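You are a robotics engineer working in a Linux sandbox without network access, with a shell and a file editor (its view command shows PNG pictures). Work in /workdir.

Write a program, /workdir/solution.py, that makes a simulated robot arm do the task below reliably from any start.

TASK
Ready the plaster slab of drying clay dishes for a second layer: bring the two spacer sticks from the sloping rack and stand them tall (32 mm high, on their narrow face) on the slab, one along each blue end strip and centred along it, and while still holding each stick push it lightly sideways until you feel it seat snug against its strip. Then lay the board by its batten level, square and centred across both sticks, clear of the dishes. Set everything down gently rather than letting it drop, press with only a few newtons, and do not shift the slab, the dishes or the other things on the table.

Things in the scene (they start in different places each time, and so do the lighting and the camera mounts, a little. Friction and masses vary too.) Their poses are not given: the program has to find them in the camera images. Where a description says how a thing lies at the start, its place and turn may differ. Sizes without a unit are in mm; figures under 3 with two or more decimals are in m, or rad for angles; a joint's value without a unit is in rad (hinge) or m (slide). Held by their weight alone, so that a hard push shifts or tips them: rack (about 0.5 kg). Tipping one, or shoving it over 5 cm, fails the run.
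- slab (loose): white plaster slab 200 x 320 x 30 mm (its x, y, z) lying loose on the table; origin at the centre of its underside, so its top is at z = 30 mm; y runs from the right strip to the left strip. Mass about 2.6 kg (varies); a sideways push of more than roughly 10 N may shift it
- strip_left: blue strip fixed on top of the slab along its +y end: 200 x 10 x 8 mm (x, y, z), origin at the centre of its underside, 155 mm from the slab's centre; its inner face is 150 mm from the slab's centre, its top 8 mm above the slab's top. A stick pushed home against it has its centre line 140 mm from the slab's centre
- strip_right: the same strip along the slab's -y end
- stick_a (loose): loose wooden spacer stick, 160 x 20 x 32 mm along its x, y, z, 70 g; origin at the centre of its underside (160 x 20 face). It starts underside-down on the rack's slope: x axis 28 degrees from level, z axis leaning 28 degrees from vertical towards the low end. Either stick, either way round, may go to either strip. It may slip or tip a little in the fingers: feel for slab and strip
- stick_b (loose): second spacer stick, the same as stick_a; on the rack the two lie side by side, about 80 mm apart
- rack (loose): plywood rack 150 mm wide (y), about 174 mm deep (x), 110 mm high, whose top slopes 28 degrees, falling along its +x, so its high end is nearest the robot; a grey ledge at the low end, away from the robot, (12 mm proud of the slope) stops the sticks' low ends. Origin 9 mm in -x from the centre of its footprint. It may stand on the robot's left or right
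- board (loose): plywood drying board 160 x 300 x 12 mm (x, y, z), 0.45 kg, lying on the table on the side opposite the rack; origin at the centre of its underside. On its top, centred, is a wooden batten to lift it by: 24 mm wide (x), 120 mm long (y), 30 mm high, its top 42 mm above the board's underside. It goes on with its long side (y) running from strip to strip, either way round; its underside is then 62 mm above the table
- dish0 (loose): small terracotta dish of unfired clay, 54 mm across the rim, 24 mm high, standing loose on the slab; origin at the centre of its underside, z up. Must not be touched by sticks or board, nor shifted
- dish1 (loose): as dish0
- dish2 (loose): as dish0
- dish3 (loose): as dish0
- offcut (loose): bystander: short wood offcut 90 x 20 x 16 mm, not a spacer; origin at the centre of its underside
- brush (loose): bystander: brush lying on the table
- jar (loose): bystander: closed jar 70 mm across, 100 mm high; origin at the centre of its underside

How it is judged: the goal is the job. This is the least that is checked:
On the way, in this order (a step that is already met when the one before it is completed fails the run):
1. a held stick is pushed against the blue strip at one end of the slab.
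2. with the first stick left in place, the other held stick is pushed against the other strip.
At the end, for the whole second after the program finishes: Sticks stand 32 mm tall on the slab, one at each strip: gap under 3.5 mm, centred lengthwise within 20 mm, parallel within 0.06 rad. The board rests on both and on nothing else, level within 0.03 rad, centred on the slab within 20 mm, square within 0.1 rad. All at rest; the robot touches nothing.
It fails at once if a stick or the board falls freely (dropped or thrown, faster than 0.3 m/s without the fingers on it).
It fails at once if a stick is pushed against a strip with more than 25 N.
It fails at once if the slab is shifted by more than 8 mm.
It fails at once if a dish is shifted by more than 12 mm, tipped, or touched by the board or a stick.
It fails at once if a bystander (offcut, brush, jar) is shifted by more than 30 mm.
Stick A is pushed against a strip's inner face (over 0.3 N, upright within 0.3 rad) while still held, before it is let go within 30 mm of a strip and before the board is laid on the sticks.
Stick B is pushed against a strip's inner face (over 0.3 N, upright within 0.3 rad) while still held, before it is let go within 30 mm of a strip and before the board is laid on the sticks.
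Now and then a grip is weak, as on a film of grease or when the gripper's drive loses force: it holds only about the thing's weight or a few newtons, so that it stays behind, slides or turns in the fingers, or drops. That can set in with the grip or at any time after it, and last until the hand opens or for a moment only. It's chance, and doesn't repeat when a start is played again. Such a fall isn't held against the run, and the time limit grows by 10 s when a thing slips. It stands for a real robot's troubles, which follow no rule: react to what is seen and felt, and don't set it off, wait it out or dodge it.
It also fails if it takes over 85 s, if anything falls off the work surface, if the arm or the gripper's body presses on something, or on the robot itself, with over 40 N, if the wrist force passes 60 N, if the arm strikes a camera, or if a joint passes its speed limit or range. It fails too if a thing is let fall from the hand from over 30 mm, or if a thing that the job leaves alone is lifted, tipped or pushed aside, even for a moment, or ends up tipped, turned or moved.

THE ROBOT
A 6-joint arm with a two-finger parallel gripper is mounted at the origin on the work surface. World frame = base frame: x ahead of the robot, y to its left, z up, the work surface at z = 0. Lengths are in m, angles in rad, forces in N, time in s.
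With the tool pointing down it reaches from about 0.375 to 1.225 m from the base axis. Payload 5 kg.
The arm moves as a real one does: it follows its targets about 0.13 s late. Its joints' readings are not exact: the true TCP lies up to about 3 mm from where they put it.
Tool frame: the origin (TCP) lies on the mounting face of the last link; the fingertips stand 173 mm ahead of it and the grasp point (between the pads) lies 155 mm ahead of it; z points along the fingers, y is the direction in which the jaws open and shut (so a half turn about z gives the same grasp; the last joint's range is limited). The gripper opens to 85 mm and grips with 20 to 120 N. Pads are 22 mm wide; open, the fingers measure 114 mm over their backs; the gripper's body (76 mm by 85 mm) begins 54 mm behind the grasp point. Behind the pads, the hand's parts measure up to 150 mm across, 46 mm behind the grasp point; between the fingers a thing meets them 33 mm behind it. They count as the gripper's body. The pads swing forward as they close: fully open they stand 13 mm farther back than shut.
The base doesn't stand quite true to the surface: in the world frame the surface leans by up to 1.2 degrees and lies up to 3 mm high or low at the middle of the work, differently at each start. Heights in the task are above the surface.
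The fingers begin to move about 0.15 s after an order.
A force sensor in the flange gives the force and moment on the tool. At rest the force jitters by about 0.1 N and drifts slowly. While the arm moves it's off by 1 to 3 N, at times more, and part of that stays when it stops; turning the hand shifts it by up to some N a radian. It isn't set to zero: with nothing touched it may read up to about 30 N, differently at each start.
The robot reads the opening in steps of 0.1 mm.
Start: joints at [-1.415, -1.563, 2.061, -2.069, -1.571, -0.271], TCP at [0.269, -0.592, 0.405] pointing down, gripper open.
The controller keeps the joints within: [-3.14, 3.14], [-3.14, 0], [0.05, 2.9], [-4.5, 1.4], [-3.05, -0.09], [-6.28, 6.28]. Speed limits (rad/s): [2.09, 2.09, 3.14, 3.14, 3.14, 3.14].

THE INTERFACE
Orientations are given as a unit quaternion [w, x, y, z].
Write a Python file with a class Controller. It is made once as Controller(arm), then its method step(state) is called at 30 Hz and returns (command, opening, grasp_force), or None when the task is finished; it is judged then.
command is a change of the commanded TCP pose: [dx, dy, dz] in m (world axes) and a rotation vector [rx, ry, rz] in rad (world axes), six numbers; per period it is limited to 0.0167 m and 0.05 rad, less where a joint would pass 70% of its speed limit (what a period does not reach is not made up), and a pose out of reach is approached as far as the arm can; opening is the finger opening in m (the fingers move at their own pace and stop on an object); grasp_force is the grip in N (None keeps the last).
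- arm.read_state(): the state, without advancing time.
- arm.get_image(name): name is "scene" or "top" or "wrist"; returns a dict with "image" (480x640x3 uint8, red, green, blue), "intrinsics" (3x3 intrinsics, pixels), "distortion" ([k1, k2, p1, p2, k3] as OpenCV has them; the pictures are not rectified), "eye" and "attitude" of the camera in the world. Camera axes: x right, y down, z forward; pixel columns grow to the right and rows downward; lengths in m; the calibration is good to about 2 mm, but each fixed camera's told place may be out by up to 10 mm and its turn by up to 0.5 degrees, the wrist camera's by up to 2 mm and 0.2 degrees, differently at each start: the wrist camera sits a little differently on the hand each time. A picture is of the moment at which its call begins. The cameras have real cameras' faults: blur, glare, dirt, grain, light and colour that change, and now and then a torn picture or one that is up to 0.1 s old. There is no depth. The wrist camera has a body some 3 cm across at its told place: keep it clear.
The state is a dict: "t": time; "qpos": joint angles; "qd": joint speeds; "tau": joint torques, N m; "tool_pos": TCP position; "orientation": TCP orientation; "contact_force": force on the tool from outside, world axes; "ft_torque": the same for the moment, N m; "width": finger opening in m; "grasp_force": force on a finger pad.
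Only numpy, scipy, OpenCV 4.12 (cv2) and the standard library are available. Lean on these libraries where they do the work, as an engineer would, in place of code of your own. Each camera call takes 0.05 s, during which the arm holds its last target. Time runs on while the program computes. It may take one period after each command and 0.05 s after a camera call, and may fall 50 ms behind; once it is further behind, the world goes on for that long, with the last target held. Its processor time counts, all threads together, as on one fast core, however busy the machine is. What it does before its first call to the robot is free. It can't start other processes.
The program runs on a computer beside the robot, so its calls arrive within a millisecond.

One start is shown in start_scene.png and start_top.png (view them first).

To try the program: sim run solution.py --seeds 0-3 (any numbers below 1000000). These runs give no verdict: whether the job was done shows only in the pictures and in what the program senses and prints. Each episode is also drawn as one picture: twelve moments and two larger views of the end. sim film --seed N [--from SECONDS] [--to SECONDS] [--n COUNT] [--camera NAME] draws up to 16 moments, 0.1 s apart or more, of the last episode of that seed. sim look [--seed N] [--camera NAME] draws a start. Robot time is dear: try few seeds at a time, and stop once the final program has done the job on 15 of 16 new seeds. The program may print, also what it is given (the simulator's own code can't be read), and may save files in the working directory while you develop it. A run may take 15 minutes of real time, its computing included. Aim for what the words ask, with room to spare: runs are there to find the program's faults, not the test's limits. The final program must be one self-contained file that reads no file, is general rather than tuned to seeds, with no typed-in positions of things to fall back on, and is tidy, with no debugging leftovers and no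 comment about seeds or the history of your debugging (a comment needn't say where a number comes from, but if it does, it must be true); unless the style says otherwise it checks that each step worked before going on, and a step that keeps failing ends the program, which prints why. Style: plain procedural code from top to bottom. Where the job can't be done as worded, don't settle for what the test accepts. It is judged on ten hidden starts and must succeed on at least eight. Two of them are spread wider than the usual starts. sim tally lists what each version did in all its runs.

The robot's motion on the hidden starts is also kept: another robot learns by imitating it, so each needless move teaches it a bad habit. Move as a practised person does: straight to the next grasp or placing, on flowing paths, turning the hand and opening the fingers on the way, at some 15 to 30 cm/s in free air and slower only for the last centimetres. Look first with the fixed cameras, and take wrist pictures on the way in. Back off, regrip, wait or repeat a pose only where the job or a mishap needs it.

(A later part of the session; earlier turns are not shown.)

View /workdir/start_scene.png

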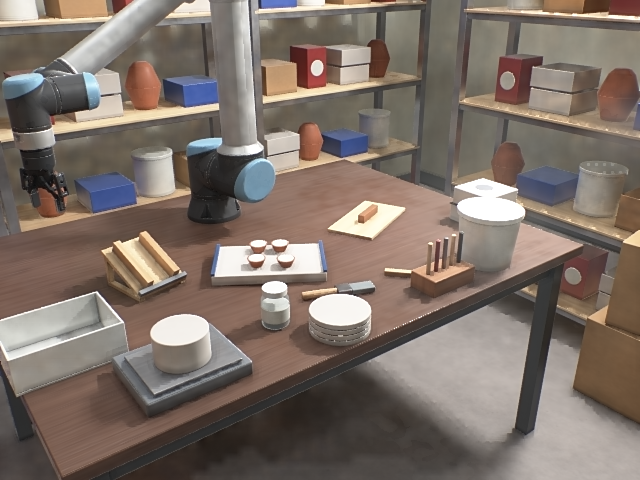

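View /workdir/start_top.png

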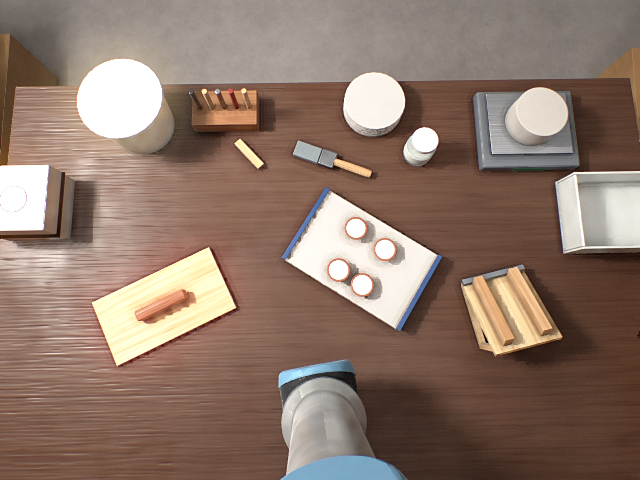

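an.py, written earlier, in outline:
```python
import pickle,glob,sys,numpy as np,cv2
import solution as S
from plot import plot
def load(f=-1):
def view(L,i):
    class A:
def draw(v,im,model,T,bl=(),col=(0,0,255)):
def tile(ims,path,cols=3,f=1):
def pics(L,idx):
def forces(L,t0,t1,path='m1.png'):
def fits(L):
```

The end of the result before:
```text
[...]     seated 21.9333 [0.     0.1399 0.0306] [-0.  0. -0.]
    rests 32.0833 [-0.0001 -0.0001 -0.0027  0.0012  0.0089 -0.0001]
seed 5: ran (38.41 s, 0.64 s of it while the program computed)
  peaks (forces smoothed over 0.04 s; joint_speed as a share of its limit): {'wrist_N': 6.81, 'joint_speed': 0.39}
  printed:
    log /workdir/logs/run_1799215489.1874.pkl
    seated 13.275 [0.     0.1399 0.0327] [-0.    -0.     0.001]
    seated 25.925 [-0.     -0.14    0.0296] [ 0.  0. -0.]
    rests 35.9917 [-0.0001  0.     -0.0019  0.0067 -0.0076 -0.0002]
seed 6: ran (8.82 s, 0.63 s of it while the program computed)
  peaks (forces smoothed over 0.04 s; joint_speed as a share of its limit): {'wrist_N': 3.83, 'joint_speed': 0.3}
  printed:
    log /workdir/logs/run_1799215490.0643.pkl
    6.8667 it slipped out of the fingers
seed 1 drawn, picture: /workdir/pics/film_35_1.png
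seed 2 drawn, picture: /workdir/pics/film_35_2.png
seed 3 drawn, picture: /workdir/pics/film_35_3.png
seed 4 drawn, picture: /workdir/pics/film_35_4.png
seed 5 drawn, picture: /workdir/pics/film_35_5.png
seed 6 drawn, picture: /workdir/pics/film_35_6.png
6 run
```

```bash
cd /workdir; python3 -c "
from an import *
L=load('logs/run_1799215490.0643.pkl'); fits(L); tile(pics(L,range(2,len(L['shot']))),'m2.png',3,.8); forces(L,3,14)
for s,c in L['step']:
  if s['t']>5.6 and s['t']<7: print(round(s['t'],2),s['width'],s['grasp_force'],s['tool_pos'])
for k in range(-6,-1): print(); fits(load(k))
"; sim film --seed 6 --from 4.5 --to 7.5 --n 12 --camera wrist
```

View /workdir/pics/film_35_6.png

View /workdir/pics/film_35_1.png

```text
2 4.60 RACK      q=0.80 pos [435.1 318.1  71.2] d [7.4 0.9 8.9] [ 0.     0.009 -0.005]
2 4.60 STICK_END q=0.94 pos [442.9 283.1  71. ] d [ 0.5  4.2 -0. ] [-0. -0. -0.]
3 4.82 RACK      q=0.80 pos [435.1 318.2  71.1] d [ 0.   0.1 -0.1] [ 0.001  0.005 -0.   ]
3 4.82 STICK_END q=0.96 pos [442.8 283.3  70.8] d [ 0.6  0.1 -0. ] [-0. -0. -0.]
5.63 0.050047999999999995 0.0 [0.5356 0.3027 0.2444]
5.67 0.050047999999999995 0.0 [0.5347 0.3025 0.2427]
5.7 0.050047999999999995 0.0 [0.5339 0.3023 0.2412]
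5.73 0.050047999999999995 0.0 [0.5332 0.3022 0.2399]
5.77 0.050047999999999995 0.0 [0.5325 0.3021 0.2387]
5.8 0.050047999999999995 0.0 [0.532  0.3019 0.2377]
5.83 0.050047999999999995 0.0 [0.5316 0.3019 0.237 ]
5.87 0.050047999999999995 0.0 [0.5312 0.3018 0.2363]
5.9 0.050047999999999995 0.0 [0.531  0.3017 0.2358]
5.93 0.050047999999999995 0.0 [0.5307 0.3017 0.2355]
5.97 0.050047999999999995 0.0 [0.5307 0.3017 0.2353]
6.0 0.050047999999999995 0.0 [0.5306 0.3017 0.2352]
6.03 0.050047999999999995 0.0 [0.5306 0.3017 0.2351]
6.07 0.050047999999999995 0.0 [0.5305 0.3016 0.235 ]
6.1 0.048639999999999996 0.0 [0.5305 0.3016 0.235 ]
6.13 0.04416 0.0 [0.5305 0.3016 0.235 ]
6.17 0.039168 0.0 [0.5305 0.3016 0.235 ]
6.2 0.034304 0.0 [0.5305 0.3016 0.235 ]
6.23 0.029183999999999998 0.0 [0.5305 0.3016 0.2349]
6.27 0.024191999999999998 0.0 [0.5305 0.3017 0.235 ]
6.3 0.019327999999999998 21.457174122333527 [0.5305 0.3016 0.235 ]
6.33 0.0192 29.87593799829483 [0.5306 0.3017 0.2351]
6.37 0.0192 29.811173379421234 [0.5306 0.3016 0.2351]
6.4 0.0192 29.8212468624115 [0.5306 0.3017 0.2351]
6.43 0.0192 29.805833101272583 [0.5306 0.3017 0.2351]
6.47 0.0192 29.651412963867188 [0.5306 0.3017 0.2351]
6.5 0.0192 29.49676126241684 [0.5306 0.3016 0.2352]
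6.53 0.0192 29.49422925710678 [0.5305 0.3016 0.2355]
6.57 0.019712 11.154879927635193 [0.5305 0.3016 0.236 ]
6.6 0.01984 4.216171950101852 [0.5304 0.3016 0.2371]
6.63 0.019968 1.8878505751490593 [0.5304 0.3016 0.2387]
6.67 0.019968 1.754138097167015 [0.5304 0.3016 0.2409]
6.7 0.019968 1.5673894062638283 [0.5304 0.3016 0.2438]
6.73 0.019968 1.2799284048378468 [0.5304 0.3016 0.2473]
6.77 0.019968 0.62145103700459 [0.5304 0.3016 0.2514]
6.8 0.017408 0.0 [0.5304 0.3016 0.2563]
6.83 0.012032 0.0 [0.5305 0.3016 0.2616]
6.87 0.006656 0.0 [0.5306 0.3016 0.2674]
6.9 0.001408 0.0 [0.5306 0.3016 0.2733]
6.93 0.000128 0.0 [0.5307 0.3015 0.2793]
6.97 0.0 0.0 [0.5308 0.3014 0.2851]

2 2.08 RACK      q=0.85 pos [ 398.2 -356.5   60.3] d [ 2.2 -9.8 -6.2] [-0.005 -0.003  0.006]
2 2.08 STICK_END q=0.81 pos [ 418.9 -324.5   59.8] d [ 1.  -1.9 -0. ] [ 0. -0.  0.]
3 2.29 RACK      q=0.92 pos [ 397.3 -355.9   58.1] d [ 0.   0.  -2.5] [ 0.007  0.012 -0.002]
3 2.29 STICK_END q=0.91 pos [ 417.4 -323.2   58.4] d [-0.2  0.2  0. ] [-0.  0. -0.]
4 6.17 STICK     q=0.78 pos [ 594.4 -106.3  135.9] d [ 0.9 -0.1  0.4] [ 0.     0.001 -0.002]
4 6.17 STICK     q=0.82 pos [ 593.5 -107.   137.8] d [-0.2 -0.1  2.3] [ 0.     0.037 -0.002]
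4 6.17 SLAB      q=0.84 pos [507.  -12.5  -1.9] d [-9.6  8.9 -1.9] [-0.002 -0.001 -0.027]
5 6.39 STICK     q=0.77 pos [ 595.9 -109.2  114.4] d [ 0.9 -0.1  0.2] [ 0.     0.001 -0.001]
5 6.39 STICK     q=0.82 pos [ 594.7 -110.1  116.6] d [-0.6 -0.1  2.3] [ 0.     0.05  -0.001]
5 6.39 SLAB      q=0.89 pos [507.  -12.8  -2.6] d [-0.2 -0.2 -0.7] [-0.001  0.    -0.001]
6 12.14 STICK     q=0.81 pos [ 586.7 -128.1   25.6] d [ 0.8 -0.2 -2.4] [ 0.    -0.001 -0.   ]
7 14.06 RACK      q=0.87 pos [ 397.6 -356.2   58.5] d [ 0.2 -0.1  0.6] [ 0.005 -0.01  -0.002]
7 14.06 STICK_END q=0.93 pos [ 376.5 -391.2   57.8] d [ 0.8 -0.9 -0. ] [ 0. -0.  0.]
8 14.28 RACK      q=0.87 pos [ 397.5 -356.1   58. ] d [ 0.1 -0.  -0.5] [-0.001  0.007  0.001]
8 14.28 STICK_END q=0.93 pos [ 375.9 -390.9   57.6] d [ 0.2  0.  -0. ] [-0.  0. -0.]
9 18.49 STICK     q=0.66 pos [446.3  85.  136.3] d [ 0.7 -0.   0.2] [ 0.     0.    -0.002]
9 18.49 STICK     q=0.81 pos [451.3  88.7 142.3] d [7.  0.3 6.2] [ 0.    -0.068  0.004]
9 18.49 SLAB      q=0.72 pos [506.2 -12.8  -0.7] d [-0.6  0.4  2. ] [-0.001 -0.     0.003]
10 18.71 STICK     q=0.87 pos [443.4  90.6 115.9] d [ 0.6 -0.   0.3] [ 0.     0.    -0.002]
10 18.71 STICK     q=0.94 pos [446.8  92.8 117. ] d [ 4.7 -0.1  1.4] [ 0.     0.019 -0.001]
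10 18.71 SLAB      q=0.81 pos [505.7 -13.1  -3.7] d [-0.7  0.  -3. ] [ 0.001 -0.003 -0.003]
11 22.52 STICK     q=0.84 pos [427.8 102.   28.6] d [ 0.7 -0.4 -2.4] [-0.    -0.     0.002]
12 24.24 BOARD     q=0.61 pos [500.4 408.8   4. ] d [-11.   -6.4   4. ] [0.006 0.006 0.013]
13 24.46 BOARD     q=0.75 pos [500.5 409.4   2.7] d [ 0.1  0.6 -1.3] [ 0.005 -0.002 -0.005]
14 28.21 BOARD     q=0.63 pos [505.1  70.3 121.6] d [-0.6  0.1  0.1] [0.002 0.002 0.002]
14 28.21 BOARD     q=0.63 pos [505.   70.3 121.6] d [-0.7  0.1  0.1] [0.002 0.003 0.002]
15 28.43 BOARD     q=0.67 pos [505.7  25.  121.1] d [-0.4 -0.   0.5] [ 0.001 -0.005 -0.003]
15 28.43 BOARD     q=0.68 pos [505.7  24.9 121. ] d [-0.3 -0.1  0.4] [ 0.001 -0.008 -0.003]
16 32.64 BOARD     q=0.74 pos [507.1 -14.6  58.1] d [ 1.5 -0.2 -0.6] [ 0.007  0.002 -0.001]

2 2.82 RACK      q=0.89 pos [ 561.3 -335.5   59.9] d [ 7.4  5.8 -3.9] [ 0.005 -0.006 -0.032]
2 2.82 STICK_END q=0.93 pos [ 559.1 -294.2   59.8] d [-0.6  1.4  0.1] [-0.  0. -0.]
3 3.03 RACK      q=0.91 pos [ 560.9 -335.6   59.6] d [-0.2 -0.1 -0.4] [ 0.006 -0.001 -0.   ]
3 3.03 STICK_END q=0.94 pos [ 559.  -294.    59.6] d [-0.5  0.3  0. ] [ 0.  0. -0.]
4 6.12 STICK     q=0.78 pos [ 463.1 -176.4  139.5] d [1.3 0.3 0.5] [-0.     0.    -0.002]
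4 6.12 STICK     q=0.84 pos [ 462.9 -176.4  141.2] d [1.1 0.3 2.2] [-0.     0.007 -0.001]
4 6.12 SLAB      q=0.79 pos [468.9 -48.6  -6.3] d [-4.5  8.8 -6.3] [ 0.001  0.    -0.014]
5 6.33 STICK     q=0.73 pos [ 458.8 -177.8  118.5] d [0.3 0.4 0.3] [-0.     0.    -0.001]
5 6.33 STICK     q=0.76 pos [ 460.5 -178.1  119.6] d [2.1 0.3 1.3] [-0.     0.021 -0.001]
5 6.33 SLAB      q=0.84 pos [468.9 -48.5  -6.3] d [-0.   0.1  0. ] [0.002 0.001 0.001]
6 11.55 STICK     q=0.69 pos [ 445.2 -186.3   23.4] d [ 0.   0.2 -1.4] [ 0.    -0.001 -0.   ]
7 13.10 RACK      q=0.89 pos [ 561.6 -335.9   60.5] d [ 0.2 -0.3  1.1] [ 0.006 -0.008 -0.   ]
7 13.10 STICK_END q=0.94 pos [ 563.6 -373.1   60.2] d [ 0.8  2.8 -0. ] [-0. -0. -0.]
8 13.32 RACK      q=0.91 pos [ 561.4 -336.    60.1] d [ 0.  -0.  -0.5] [ 0.001 -0.     0.   ]
8 13.32 STICK_END q=0.96 pos [ 562.9 -373.1   59.9] d [ 0.3 -0.  -0. ] [ 0. -0. -0.]
9 17.33 STICK     q=0.88 pos [496.8  62.5 134. ] d [0.5 0.2 0.8] [-0.    -0.001 -0.   ]
9 17.33 STICK     q=0.89 pos [500.5  61.9 134.5] d [4.3 0.2 1.3] [-0.    -0.013 -0.001]
9 17.33 SLAB      q=0.66 pos [468.5 -47.8  -7.1] d [-0.5  0.6 -0.8] [ 0.003 -0.003 -0.   ]
10 17.55 STICK     q=0.86 pos [495.5  69.5 112.7] d [0.5 0.2 0.3] [-0.    -0.    -0.001]
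10 17.55 STICK     q=0.91 pos [495.4  69.5 113.3] d [0.4 0.2 0.9] [-0.     0.002 -0.001]
10 17.55 SLAB      q=0.82 pos [468.6 -48.2  -6.1] d [ 0.1 -0.4  1. ] [ 0.001 -0.003 -0.   ]
11 21.73 STICK     q=0.88 pos [492.2  89.   26.2] d [ 0.1  0.4 -2.5] [ 0.    -0.     0.001]
12 23.28 BOARD     q=0.71 pos [555.  302.6  -1.8] d [-4.5  1.2 -1.8] [ 0.006  0.002 -0.015]
13 23.50 BOARD     q=0.71 pos [555.1 302.6  -2. ] d [ 0.   0.1 -0.2] [ 0.006 -0.001 -0.003]
14 27.02 BOARD     q=0.67 pos [489.5  35.4 119.2] d [-1.4  0.5  0.8] [ 0.001 -0.005 -0.   ]
14 27.02 BOARD     q=0.68 pos [489.5  35.3 119. ] d [-1.3  0.4  0.7] [ 0.001 -0.009 -0.   ]
15 27.23 BOARD     q=0.67 pos [478.7  -8.6 118.5] d [-1.4  0.4  0.8] [ 0.001 -0.005  0.   ]
15 27.23 BOARD     q=0.68 pos [478.7  -8.7 118.4] d [-1.3  0.4  0.6] [ 0.001 -0.008  0.   ]
16 31.48 BOARD     q=0.77 pos [469.1 -46.7  55.7] d [-2.3  0.2 -0.5] [-0.001 -0.002 -0.   ]

2 2.85 RACK      q=0.88 pos [ 520.2 -306.1   68.1] d [ 9.7 -0.7  6.6] [-0.003  0.007 -0.002]
2 2.85 STICK_END q=0.90 pos [ 528.3 -270.5   67.7] d [ 0.6 -3.5 -0. ] [ 0. -0.  0.]
3 3.07 RACK      q=0.89 pos [ 519.9 -306.    67.3] d [ 0.1  0.  -0.9] [-0.001  0.007 -0.001]
3 3.07 STICK_END q=0.95 pos [ 527.5 -270.5   67.1] d [ 0.  -0.1  0. ] [-0.  0. -0.]
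4 6.12 STICK     q=0.78 pos [ 557.  -117.6  139.8] d [1.1 0.3 0.8] [-0.    -0.    -0.002]
4 6.12 STICK     q=0.84 pos [ 556.9 -117.7  141.2] d [1.1 0.2 2.2] [-0.     0.002 -0.002]
4 6.12 SLAB      q=0.79 pos [574.1   1.7   1.2] d [6.1 0.6 1.2] [0.    0.003 0.009]
5 6.33 STICK     q=0.74 pos [ 556.  -118.4  119.4] d [1.1 0.2 0.8] [-0.    -0.    -0.002]
5 6.33 STICK     q=0.81 pos [ 555.8 -118.4  121.1] d [0.9 0.2 2.5] [-0.     0.004 -0.002]
5 6.33 SLAB      q=0.83 pos [574.1   1.7   1. ] d [-0.   0.  -0.2] [ 0.002  0.002 -0.   ]
6 11.12 STICK     q=0.75 pos [ 554.9 -136.6   21.1] d [  1.4   0.2 -12.5] [ 0.     0.001 -0.007]
7 12.47 RACK      q=0.86 pos [ 520.4 -306.5   68.3] d [ 0.1 -0.3  1.2] [ 0.006 -0.004 -0.003]
7 12.47 STICK_END q=0.93 pos [ 514.1 -339.4   67.8] d [ 1.   6.5 -0.1] [-0. -0. -0.]
8 12.68 RACK      q=0.90 pos [ 520.  -306.3   67.3] d [ 0.  0. -1.] [-0.004  0.006  0.001]
8 12.68 STICK_END q=0.94 pos [ 513.2 -339.1   67.3] d [ 0.3  0.1 -0. ] [-0. -0. -0.]
9 16.83 STICK     q=0.80 pos [599.1 113.4 141.1] d [0.8 0.4 0.7] [-0.    -0.001 -0.001]
9 16.83 STICK     q=0.85 pos [599.9 113.2 141.3] d [1.6 0.4 1. ] [-0.    -0.03  -0.002]
9 16.83 SLAB      q=0.68 pos [574.2   1.3   2.1] d [ 0.2 -0.4  1.2] [ 0.    -0.003 -0.001]
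10 17.05 STICK     q=0.83 pos [598.7 120.4 120. ] d [0.8 0.4 0.2] [-0.    -0.    -0.002]
10 17.05 STICK     q=0.83 pos [599.1 120.3 119.9] d [1.2 0.4 0.1] [-0.    -0.012 -0.002]
10 17.05 SLAB      q=0.84 pos [574.1   1.3   1.9] d [-0.1 -0.  -0.2] [-0.002 -0.001 -0.001]
11 22.60 STICK     q=0.86 pos [596.1 139.9  28.2] d [ 0.9  0.5 -4.3] [-0.    -0.001 -0.003]
12 24.02 BOARD     q=0.73 pos [453.  334.8   0.1] d [0.8 1.  0.1] [-0.     0.004  0.009]
13 24.23 BOARD     q=0.66 pos [455.4 334.4  -0.6] d [ 2.5  0.1 -0.7] [ 0.001 -0.005 -0.   ]
14 28.52 BOARD     q=0.67 pos [555.9  52.  125. ] d [-0.  -0.2  1.1] [ 0.001  0.009 -0.001]
14 28.52 BOARD     q=0.72 pos [555.9  52.3 125.4] d [-0.3 -0.2  1.5] [ 0.001  0.019 -0.001]
15 28.73 BOARD     q=0.66 pos [565.5  25.4 124.7] d [-0.  -0.1  1.1] [-0.001  0.009 -0.001]
15 28.73 BOARD     q=0.71 pos [565.4  25.7 125.1] d [-0.3 -0.2  1.4] [ 0.     0.018 -0.001]
16 33.15 BOARD     q=0.79 pos [574.5   3.9  61.1] d [-2.5 -0.1 -1.3] [-0.006 -0.001 -0.001]

2 2.32 RACK      q=0.87 pos [ 386.5 -423.5   69. ] d [  9.4 -15.3   7.5] [-0.001  0.008 -0.005]
2 2.32 STICK_END q=0.87 pos [ 392.1 -387.5   68.7] d [ 0.4 -3.5 -0. ] [0. 0. 0.]
3 2.53 RACK      q=0.88 pos [ 386.1 -423.5   68. ] d [ 0.1 -0.  -1.1] [ 0.002  0.01  -0.   ]
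3 2.53 STICK_END q=0.82 pos [ 391.5 -387.3   67.9] d [0.1 0.1 0. ] [-0.  0. -0.]
4 6.05 STICK     q=0.72 pos [ 502.3 -125.4  139.7] d [0.7 1.4 0.5] [-0.    -0.    -0.002]
4 6.05 STICK     q=0.77 pos [ 501.6 -125.   142.1] d [-0.2  1.4  2.9] [-0.     0.028 -0.003]
4 6.05 SLAB      q=0.81 pos [569.4 -34.9   1. ] d [14.9 -5.7  1. ] [-0.007  0.     0.002]
5 6.27 STICK     q=0.72 pos [ 500.4 -126.3  119.2] d [0.7 1.4 0.6] [-0.    -0.    -0.002]
5 6.27 STICK     q=0.78 pos [ 499.6 -125.7  121.5] d [-0.2  1.4  3. ] [-0.     0.03  -0.003]
5 6.27 SLAB      q=0.79 pos [570.  -35.2   2.1] d [0.6 0.1 1.1] [-0.005 -0.    -0.003]
6 12.78 STICK     q=0.87 pos [ 494.6 -153.1   30.5] d [ 1.1  1.5 -3. ] [-0.    -0.    -0.003]
7 14.47 RACK      q=0.89 pos [ 386.4 -423.7   68.6] d [ 0.  -0.1  0.7] [ 0.002 -0.003 -0.003]
7 14.47 STICK_END q=0.86 pos [ 380.8 -465.5   68.3] d [ 0.7 -2.2 -0. ] [0. 0. 0.]
8 14.68 RACK      q=0.88 pos [ 386.3 -423.7   68.1] d [ 0.1 -0.1 -0.4] [-0.002  0.005  0.001]
8 14.68 STICK_END q=0.89 pos [ 380.4 -465.6   68.1] d [ 0.3 -0.1 -0. ] [0. 0. 0.]
9 19.30 STICK     q=0.83 pos [640.9  60.5 137.1] d [0.4 1.5 0.8] [-0.    -0.    -0.001]
9 19.30 STICK     q=0.87 pos [643.8  58.6 138.3] d [3.8 1.5 2. ] [-0.     0.014 -0.   ]
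9 19.30 SLAB      q=0.80 pos [568.6 -35.1   0.6] d [-1.2 -0.6 -1.5] [ 0.003 -0.001 -0.003]
10 19.52 STICK     q=0.81 pos [642.6  66.1 115.1] d [0.4 1.4 0.2] [-0.     0.001 -0.002]
10 19.52 STICK     q=0.84 pos [642.1  66.4 116.1] d [-0.2  1.4  1.2] [-0.     0.021 -0.001]
10 19.52 SLAB      q=0.81 pos [568.5 -35.2   1.1] d [-0.  -0.2  0.5] [ 0.003 -0.     0.   ]
11 24.50 STICK     q=0.91 pos [646.   82.   28.9] d [ 0.7  1.7 -2.2] [-0.    -0.    -0.001]
12 26.32 BOARD     q=0.61 pos [571.  408.   -0.8] d [ -3.7 -13.9  -0.8] [0.001 0.01  0.025]
13 26.53 BOARD     q=0.63 pos [572.6 409.   -1.7] d [ 1.8  0.2 -0.9] [-0.001  0.007 -0.002]
14 30.35 BOARD     q=0.59 pos [568.2  53.1 123. ] d [0.3 1.8 0.3] [-0.001  0.002  0.   ]
14 30.35 BOARD     q=0.59 pos [568.1  53.  123.1] d [0.2 1.8 0.4] [-0.001  0.005  0.   ]
15 30.57 BOARD     q=0.64 pos [566.5   5.6 123. ] d [-1.7  1.7  0.4] [0.    0.    0.001]
15 30.57 BOARD     q=0.63 pos [567.6   7.2 123.1] d [0.2 1.7 0.6] [-0.001  0.006  0.   ]
16 34.95 BOARD     q=0.66 pos [569.9 -35.9  67.2] d [ 1.1 -0.9  6.3] [-0.005 -0.003 -0.002]

2 5.11 RACK      q=0.93 pos [438.8 471.8  69.8] d [ 0.2 -2.2  3.5] [0.005 0.001 0.001]
2 5.11 STICK_END q=0.91 pos [439.2 436.4  69.4] d [ 0.5  4.6 -0. ] [-0.  0. -0.]
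3 5.33 RACK      q=0.94 pos [438.3 472.4  69.1] d [-0.1  0.6 -0.9] [ 0.002  0.005 -0.001]
3 5.33 STICK_END q=0.94 pos [438.5 436.8  68.7] d [ 0.4 -0.1 -0. ] [0. 0. 0.]
4 8.81 STICK     q=0.82 pos [462.7 160.4 138.4] d [-0.1 -0.4 -0.7] [0.    0.001 0.   ]
4 8.81 STICK     q=0.85 pos [462.5 160.4 137.6] d [-0.2 -0.4 -1.4] [0.    0.005 0.   ]
4 8.81 SLAB      q=0.74 pos [534.7  67.5  -3.1] d [ 0.1  2.  -3.1] [ 0.007 -0.003 -0.01 ]
5 9.03 STICK     q=0.81 pos [459.4 159.3 117.7] d [-0.1 -0.4 -0.7] [0.    0.    0.001]
5 9.03 STICK     q=0.83 pos [459.3 159.3 117.1] d [-0.3 -0.4 -1.3] [0.    0.006 0.001]
5 9.03 SLAB      q=0.80 pos [534.6  67.5  -2.5] d [-0.1  0.1  0.6] [ 0.006 -0.002  0.   ]
6 13.94 STICK     q=0.84 pos [442.6 172.   29.7] d [ 0.3 -0.3 -2.2] [-0.    -0.    -0.001]
7 15.76 RACK      q=0.86 pos [438.9 472.7  70.6] d [-0.2  0.3  1.6] [-0.008 -0.003  0.   ]
7 15.76 STICK_END q=0.75 pos [439.2 513.5  70.3] d [ 0.4  0.9 -0. ] [-0.  0. -0.]
8 15.97 RACK      q=0.93 pos [438.1 472.6  69.2] d [-0.1 -0.1 -1.6] [ 0.006  0.008 -0.001]
8 15.97 STICK_END q=0.90 pos [437.8 514.   69.6] d [-0.5  0.6  0.1] [ 0.  0. -0.]
9 20.49 STICK     q=0.67 pos [617.3 -16.  136.1] d [-0.5 -0.3  0.8] [ 0.    -0.001 -0.001]
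9 20.49 STICK     q=0.73 pos [617.7 -15.7 136.3] d [ 0.1 -0.4  1. ] [ 0.    -0.021 -0.001]
9 20.49 SLAB      q=0.79 pos [536.   68.1  -2.1] d [ 1.4 -0.5  0.4] [-0.005 -0.002  0.   ]
10 20.71 STICK     q=0.69 pos [619.2 -21.7 115.1] d [-0.6 -0.4  0.6] [ 0.    -0.001  0.   ]
10 20.71 STICK     q=0.74 pos [619.8 -21.2 115. ] d [ 0.1 -0.4  0.5] [ 0.    -0.025 -0.   ]
10 20.71 SLAB      q=0.87 pos [535.7  68.2  -1.4] d [-0.1  0.3  0.7] [-0.005 -0.001  0.001]
11 26.59 STICK     q=0.81 pos [627.8 -37.9  28.5] d [-1.1 -0.4  0.8] [-0.    -0.    -0.002]
12 28.44 BOARD     q=0.75 pos [ 391.  -308.    -9.1] d [-0.1 -3.6 -9.1] [ 0.008 -0.003 -0.008]
13 28.66 BOARD     q=0.72 pos [ 389.3 -310.7  -10. ] d [-3.2 -0.1 -0.9] [ 0.002 -0.017 -0.   ]
14 28.88 BOARD     q=0.78 pos [ 389.  -311.1   -8.7] d [-0.5  0.1  1.3] [ 0.004  0.009 -0.002]
15 32.79 BOARD     q=0.65 pos [510.1   7.3 119.6] d [ 2.4 -0.1 -0.2] [-0.003  0.001  0.001]
15 32.79 BOARD     q=0.65 pos [510.2   7.2 119.5] d [ 2.2 -0.1 -0.2] [-0.003  0.006  0.003]
16 33.01 BOARD     q=0.65 pos [523.2  41.8 120. ] d [ 2.4 -0.3  0. ] [-0.002  0.     0.001]
16 33.01 BOARD     q=0.65 pos [523.2  41.8 120. ] d [ 2.4 -0.3  0. ] [-0.002  0.001  0.001]
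17 37.06 BOARD     q=0.64 pos [533.3  73.   62.2] d [ 5.3 -2.2  2.3] [ 0.009 -0.009 -0.001]
picture: /workdir/pics/part_1_6.png
```

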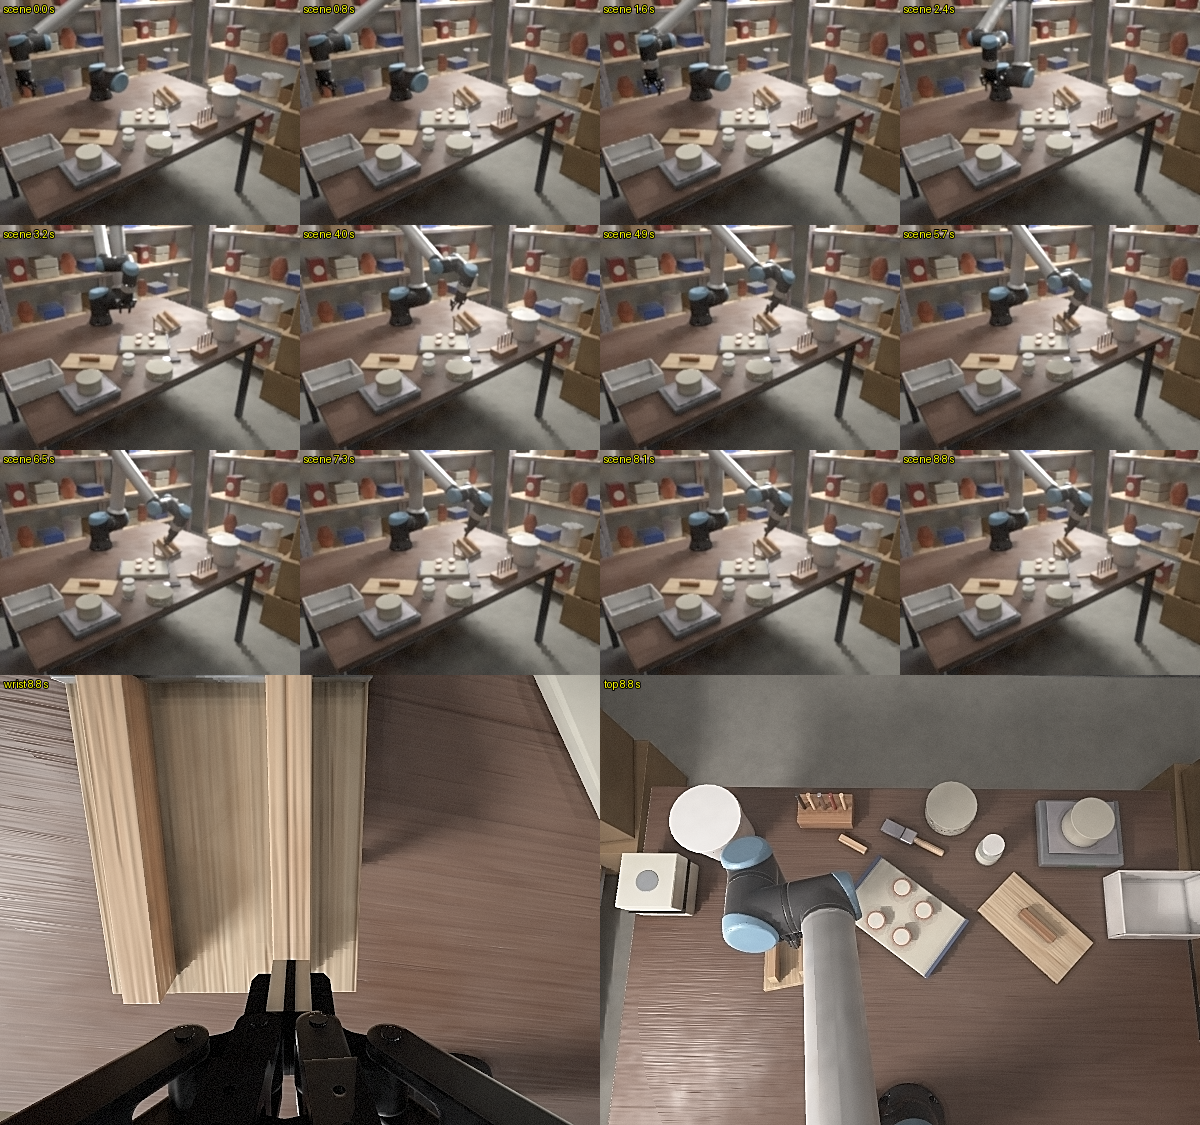

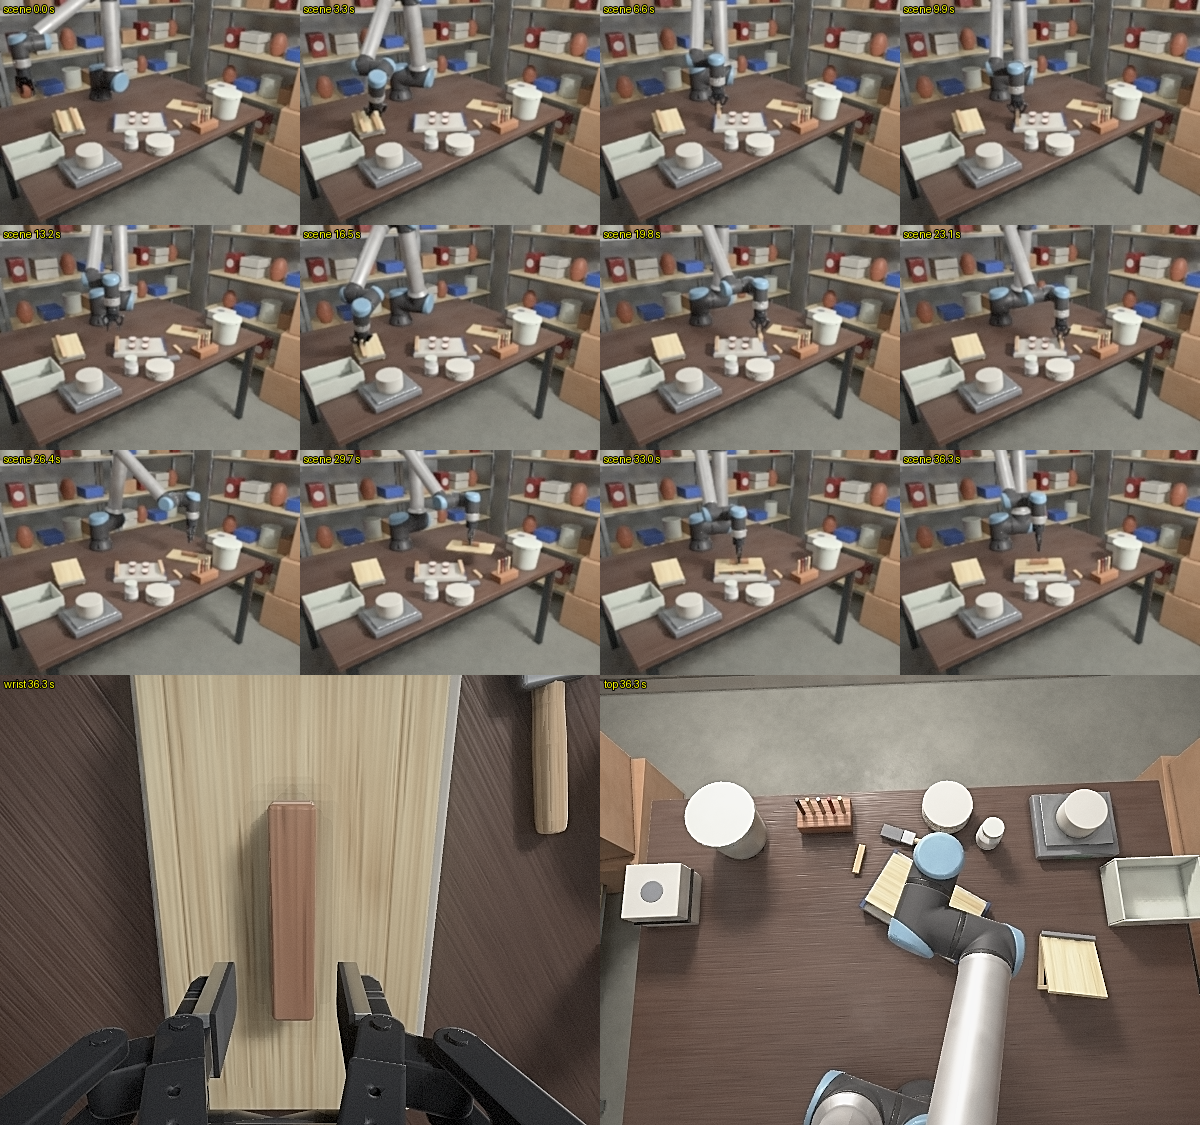

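```bash
cd /workdir; cat >> an.py <<'E'
def contacts(Ls,path='m1.png'):
    out=[]
    for L in Ls:
        st=[s for s,c in L['step']]; w=np.array([s['width'] for s in st]); g=np.array([s['grasp_force'] for s in st])
        rel=[i for i in range(1,len(st)-3) if g[i-1]>10 and g[i]<=10]
        row=[]
        for i in rel[:3]:
            seg=st[max(i-170,0):i+6]; t=[s['t'] for s in seg]; T=[S.quat_frame(s['tool_pos'],s['orientation'])@S.TOOL_TO_HAND@S.DOWN for s in seg]
            F=np.array([s['contact_force'] for s in seg])@T[-1][:3,:3]; P=(np.array([x[:3,3] for x in T])-T[-6][:3,3])@T[-1][:3,:3]
            k=np.argmax(P[:,2]<.003); F-=np.median(F[max(k-8,0):k+1],0)
            plot('tmp.png',t,[('F',F.clip(-9,9)),('p',(P*1000).clip(-8,12))],W=640,H=150); row.append(cv2.imread('tmp.png'))
        if row: out.append(np.hstack(row+[row[0]*0]*(3-len(row))))
    cv2.imwrite(path,np.vstack(out))
E
python3 -c "
from an import *
contacts([load(k) for k in range(-6,-1)])"
```

View /workdir/m1.png

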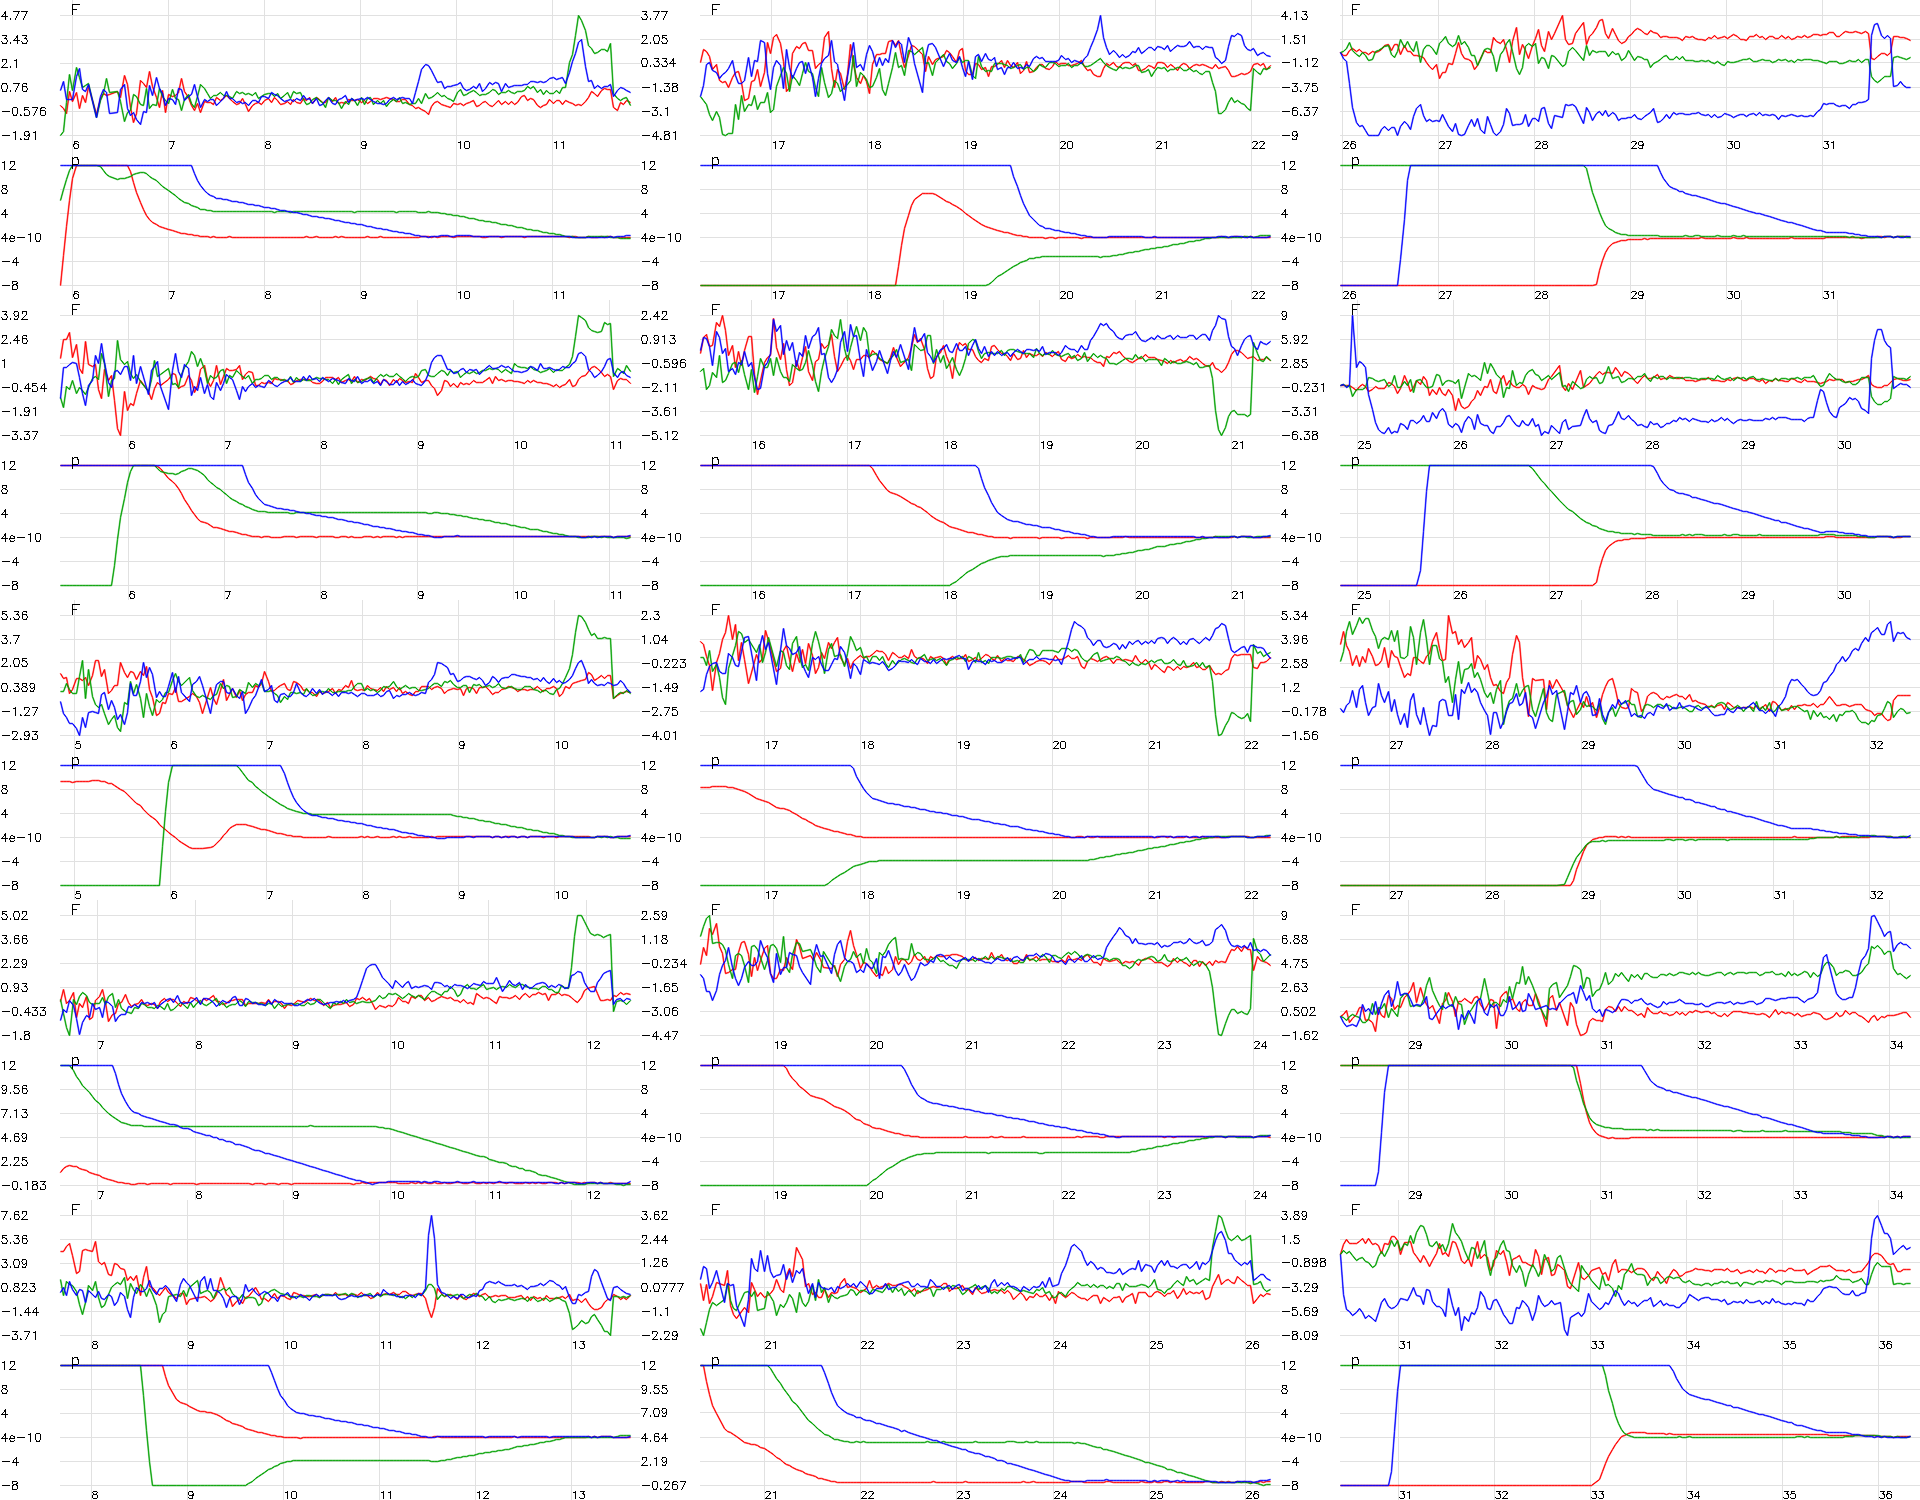

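```bash
cd /workdir; cat >> an.py <<'E'
def phases(L,n=6,span=110):
    st=[s for s,c in L['step']]; g=np.array([s['grasp_force'] for s in st])
    for i in [i for i in range(1,len(st)-3) if g[i-1]>10 and g[i]<=10]:
        seg=st[i-span:i+5]; T=[S.quat_frame(s['tool_pos'],s['orientation'])@S.TOOL_TO_HAND@S.DOWN for s in seg]; R=T[-1][:3,:3]
        W=np.array([np.r_[s['contact_force']@R,s['ft_torque']@R] for s in seg]); P=(np.array([x[:3,3] for x in T])-T[-6][:3,3])@R
        k=np.argmax(P[:,2]<.0009); W-=np.median(W[max(k-8,0):k],0); W[:,3:]-=np.cross([0,0,-.307],W[:,:3])
        print('release',round(st[i]['t'],2))
        for j in range(k,len(seg)-4,n): print('   ',(P[j]*1000).round(2),W[j:j+n,:3].mean(0).round(1),W[j:j+n,3:].mean(0).round(3))
E
python3 -c "
from an import *
for k in (-6,-4,-2): phases(load(k))"
```

```text
release 11.64
    [-0.05  4.16  0.88] [-0.2 -0.   0.2] [ 0.    -0.053  0.001]
    [-0.02  4.24  0.27] [-0.6  0.1  1.6] [ 0.005 -0.175  0.015]
    [0.02 4.12 0.12] [-0.3  0.3  1.1] [-0.008 -0.187  0.019]
    [-0.02  3.65  0.15] [-0.3  0.4  0.9] [-0.05  -0.148  0.02 ]
    [0.01 3.06 0.15] [-0.3  0.5  0.9] [-0.059 -0.15   0.023]
    [0.02 2.46 0.12] [-0.3  0.6  0.9] [-0.068 -0.157  0.022]
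    [0.   1.86 0.07] [-0.1  0.6  0.9] [-0.075 -0.111  0.028]
    [0.01 1.29 0.01] [-0.3  0.6  1.2] [-0.069 -0.172  0.034]
    [0.03 0.62 0.03] [-0.1  0.6  1.3] [-0.045 -0.148  0.03 ]
    [-0.01  0.08  0.  ] [-0.3  3.6  2.6] [-0.066 -0.199  0.047]
    [ 0.01  0.02 -0.08] [0.3 2.9 1. ] [-0.054 -0.208  0.022]
    [-0.    0.07 -0.04] [-0.1  1.1  0.7] [-0.075 -0.13   0.003]
release 22.02
    [-0.15 -3.25  0.82] [ 0.1 -0.  -0. ] [-0.     0.009  0.   ]
    [-0.16 -3.24  0.23] [-0.6  0.1  1.4] [ 0.021 -0.134  0.005]
    [-0.09 -3.24 -0.12] [-0.1 -0.2  0.8] [ 0.004 -0.105 -0.019]
    [-0.07 -2.82  0.07] [-0.  -0.2  0.6] [-0.006 -0.053 -0.02 ]
    [-0.11 -2.26  0.02] [-0.2 -0.5  0.8] [ 0.063 -0.123 -0.024]
    [-0.07 -1.67 -0.01] [-0.1 -0.3  0.9] [-0.004 -0.105 -0.031]
    [-0.07 -1.11 -0.03] [-0.1 -0.4  1.1] [ 0.011 -0.105 -0.026]
    [-0.05 -0.5  -0.01] [-0.1 -0.9  0.9] [ 0.072 -0.119 -0.01 ]
    [-0.03 -0.03  0.04] [-0.5 -3.   0.8] [ 0.109 -0.083  0.051]
    [-0.02 -0.02 -0.  ] [-0.5 -2.5  1.2] [ 0.128 -0.086  0.01 ]
release 31.74
    [-0.2   0.13  0.85] [ 0.2 -0.2  1.2] [0.087 0.187 0.025]
    [-0.15  0.1   0.76] [ 0.4 -0.1  1.2] [0.03  0.227 0.02 ]
    [-0.18 -0.08  0.22] [-1.  -1.1  5.6] [-0.027  0.206  0.027]
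    [-0.   -0.04 -0.03] [-1.3 -1.1  6.8] [-0.057  0.133  0.017]
release 10.62
    [-0.06  3.76  0.82] [-0.3 -0.1  0.1] [ 0.022 -0.089 -0.   ]
    [-0.02  3.73  0.27] [0.1 0.  1. ] [ 0.028  0.081 -0.003]
    [ 0.07  3.73 -0.19] [-0.1  0.2  1.7] [ 0.047  0.102 -0.03 ]
    [0.05 3.38 0.02] [-0.1 -0.   1.2] [ 0.072  0.028 -0.021]
    [0.06 2.78 0.06] [-0.1  0.   1.1] [ 0.064  0.045 -0.02 ]
    [0.05 2.15 0.06] [-0.  -0.   1.2] [ 0.081  0.069 -0.022]
    [-0.    1.59  0.01] [-0.1 -0.1  1.3] [ 0.096  0.048 -0.019]
    [0.04 0.99 0.05] [ 0.  -0.4  1.1] [ 0.178  0.068 -0.015]
    [0.01 0.37 0.06] [-0.1  0.7  1. ] [ 0.062  0.01  -0.063]
    [ 0.02 -0.06 -0.  ] [0.7 4.3 1.7] [-0.007  0.084 -0.148]
    [ 0.   -0.05  0.02] [0.8 3.4 0.8] [ 0.022  0.029 -0.034]
    [ 0.02 -0.04  0.03] [-0.4 -0.5  0.7] [ 0.123 -0.104  0.004]
release 22.1
    [-0.04 -3.92  0.86] [0.  0.2 0. ] [-0.066  0.006  0.001]
    [-0.03 -3.92  0.28] [0.1 0.3 1.1] [-0.094  0.134  0.005]
    [ 0.04 -3.91 -0.09] [-0.1 -0.1  1.2] [-0.075  0.099  0.03 ]
    [-0.01 -3.44  0.08] [ 0.1 -0.2  0.8] [-0.024  0.09   0.024]
    [-0.01 -2.87  0.05] [ 0.1 -0.4  0.8] [0.008 0.089 0.028]
    [ 0.   -2.29  0.05] [-0.2 -0.4  0.9] [0.014 0.044 0.032]
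    [ 0.01 -1.66  0.02] [-0.4 -0.3  1.1] [-0.026 -0.04   0.032]
    [ 0.01 -1.07  0.04] [-0.3 -0.5  1. ] [ 0.033 -0.003  0.029]
    [ 0.01 -0.45  0.04] [-0.4 -0.7  1.1] [ 0.02  -0.022  0.025]
    [0.   0.06 0.01] [-0.5 -3.6  1.4] [ 0.001  0.004 -0.029]
    [0.02 0.04 0.01] [ 0.3 -3.2  0.6] [-0.002  0.065 -0.009]
    [0.02 0.03 0.01] [-0.2  0.2  0.6] [-0.034 -0.057  0.003]
release 32.25
    [-0.02 -0.02  0.85] [-0.   0.1  1.7] [-0.082 -0.212  0.009]
    [-0.   -0.1   0.41] [-0.1 -0.1  2.6] [-0.013 -0.314 -0.021]
    [0.01 0.17 0.17] [-0.6  0.2  3.5] [-0.066 -0.412 -0.031]
    [0. 0. 0.] [0.2 0.3 3.3] [-0.028  0.137  0.042]
release 13.44
    [-0.13 -3.9   0.89] [ 0.1 -0.2 -0.1] [ 0.047  0.014 -0.002]
    [-0.11 -3.92  0.33] [-0.6  0.4  2.2] [-0.036 -0.041 -0.004]
    [ 0.02 -4.05 -0.07] [-0.2 -0.   1. ] [ 0.023 -0.004 -0.005]
    [-0.15 -3.55  0.1 ] [-0.3 -0.1 -0.2] [ 0.041 -0.088 -0.001]
    [-0.15 -2.96  0.02] [-0.1 -0.2  0.5] [-0.02  -0.013  0.   ]
    [-0.06 -2.42 -0.02] [-0.2 -0.5  1. ] [ 0.04  -0.043  0.005]
    [-0.06 -1.85 -0.  ] [-0.3 -0.5  0.8] [ 0.028 -0.08   0.005]
    [-0.05 -1.25 -0.  ] [-0.4 -0.4  0.9] [-0.011 -0.097  0.009]
    [-0.08 -0.63 -0.05] [-0.3 -0.5  0.9] [ 0.022 -0.09   0.008]
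    [-0.11 -0.01 -0.03] [-0.5 -2.7 -0.3] [ 0.042 -0.098  0.062]
    [-0.03 -0.01 -0.02] [-1.2 -2.5  1.4] [ 0.063 -0.122  0.023]
    [-0.02  0.03 -0.02] [-0.4 -1.4  0.2] [ 0.05  -0.082  0.007]
release 26.09
    [0.01 4.15 0.84] [-0.1 -0.1  0.2] [ 0.034 -0.009  0.007]
    [-0.    4.15  0.24] [0.1 0.1 1.6] [ 0.074  0.08  -0.017]
    [0.02 4.02 0.04] [-0.1  0.2  1.3] [ 0.025  0.103 -0.014]
    [-0.03  3.6   0.12] [-0.2  0.2  0.8] [ 0.009  0.028 -0.011]
    [-0.01  2.97  0.12] [-0.1  0.2  0.9] [ 0.012  0.058 -0.015]
    [0.   2.36 0.11] [0.1 0.3 1. ] [-0.004  0.137 -0.024]
    [-0.04  1.76  0.03] [0.1 0.1 1.2] [ 0.08   0.143 -0.023]
    [0.01 1.11 0.07] [0.1 0.5 1.1] [-0.034  0.145 -0.032]
    [ 0.    0.59 -0.  ] [0.1 0.7 1.3] [-0.027  0.15  -0.033]
    [ 0.01  0.04 -0.04] [0.8 3.1 2.2] [-0.007  0.198 -0.043]
    [ 0.    0.04 -0.07] [0.7 2.6 1.2] [-0.049  0.165 -0.009]
    [-0.03  0.07 -0.1 ] [-0.   0.2  0.5] [-0.081 -0.016 -0.004]
release 36.16
    [ 0.28 -0.09  0.79] [0.1 0.3 1.1] [-0.093  0.186 -0.031]
    [0.19 0.01 0.75] [-0.1  0.1  0.6] [-0.054  0.13  -0.031]
    [0.26 0.25 0.17] [1.2 0.9 5.5] [ 0.204  0.283 -0.025]
    [-0.05  0.04  0.06] [0.4 0.7 5.7] [ 0.004  0.124 -0.041]
```

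```bash
cd /workdir; cat > t4.py <<'E'
from an import *
import time,collections
rng=np.random.default_rng(1); res=collections.defaultdict(list)
for f in sorted(glob.glob('logs/run_*'))[2:]:
  L=load(f)
  for j,m,M,g,s,bl,r in L['fit']:
    if m not in('RACK','SLAB','BOARD') or s[0]<.008 or (m=='BOARD' and j==len(L['shot'])-1): continue
    v=view(L,j); T=r[0]
    for rad in (.012,.025,.04):
      for _ in range(2):
        a=rng.uniform(0,6.28); G=S.frame([rad*np.cos(a),rad*np.sin(a),rng.uniform(-.008,.008)])@T@S.frame(turn=[0,0,rng.uniform(-.04,.04)])
        t0=time.time(); P,q=(S.locate(v,M,G,bl) if hasattr(S,'locate') else S.fit(v,M,G,s,bl)); dt=time.time()-t0
        e=np.linalg.norm((P-T)[:3,3]); res[m,rad].append((e,q,r[1],dt))
for k,x in sorted(res.items()):
    x=np.array(x); bad=x[:,0]>.005
    print(k,len(x),'bad',bad.sum(),'good q min %.2f'%x[~bad,1].min(),'ms %.0f'%(x[:,3].mean()*1e3),'bad q',np.sort(x[bad,1])[::-1][:8].round(2),'e',(x[bad][np.argsort(-x[bad,1])][:8,0]*1000).round())
E
OMP_NUM_THREADS=1 python3 t4.py
```

```text
('BOARD', 0.012) 22 bad 0 good q min 0.61 ms 23 bad q [] e []
('BOARD', 0.025) 22 bad 2 good q min 0.61 ms 25 bad q [0.71 0.69] e [18. 16.]
('BOARD', 0.04) 22 bad 15 good q min 0.60 ms 25 bad q [0.66 0.65 0.64 0.61 0.6  0.6  0.58 0.56] e [27. 35. 32. 28. 10. 21. 37. 46.]
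('RACK', 0.012) 44 bad 0 good q min 0.80 ms 18 bad q [] e []
('RACK', 0.025) 44 bad 2 good q min 0.80 ms 18 bad q [0.79 0.67] e [12.  7.]
('RACK', 0.04) 44 bad 32 good q min 0.79 ms 20 bad q [0.78 0.74 0.74 0.68 0.68 0.67 0.66 0.64] e [12.  7. 12.  9. 25. 36. 22. 43.]
('SLAB', 0.012) 40 bad 3 good q min 0.67 ms 20 bad q [0.82 0.65 0.65] e [12. 11.  6.]
('SLAB', 0.025) 40 bad 21 good q min 0.72 ms 19 bad q [0.98 0.9  0.89 0.87 0.87 0.86 0.85 0.85] e [22. 19. 20. 23. 16. 14. 12. 21.]
('SLAB', 0.04) 40 bad 38 good q min 0.72 ms 19 bad q [0.92 0.9  0.84 0.82 0.82 0.79 0.73 0.72] e [37. 19. 10. 39. 10. 32. 26. 19.]
```

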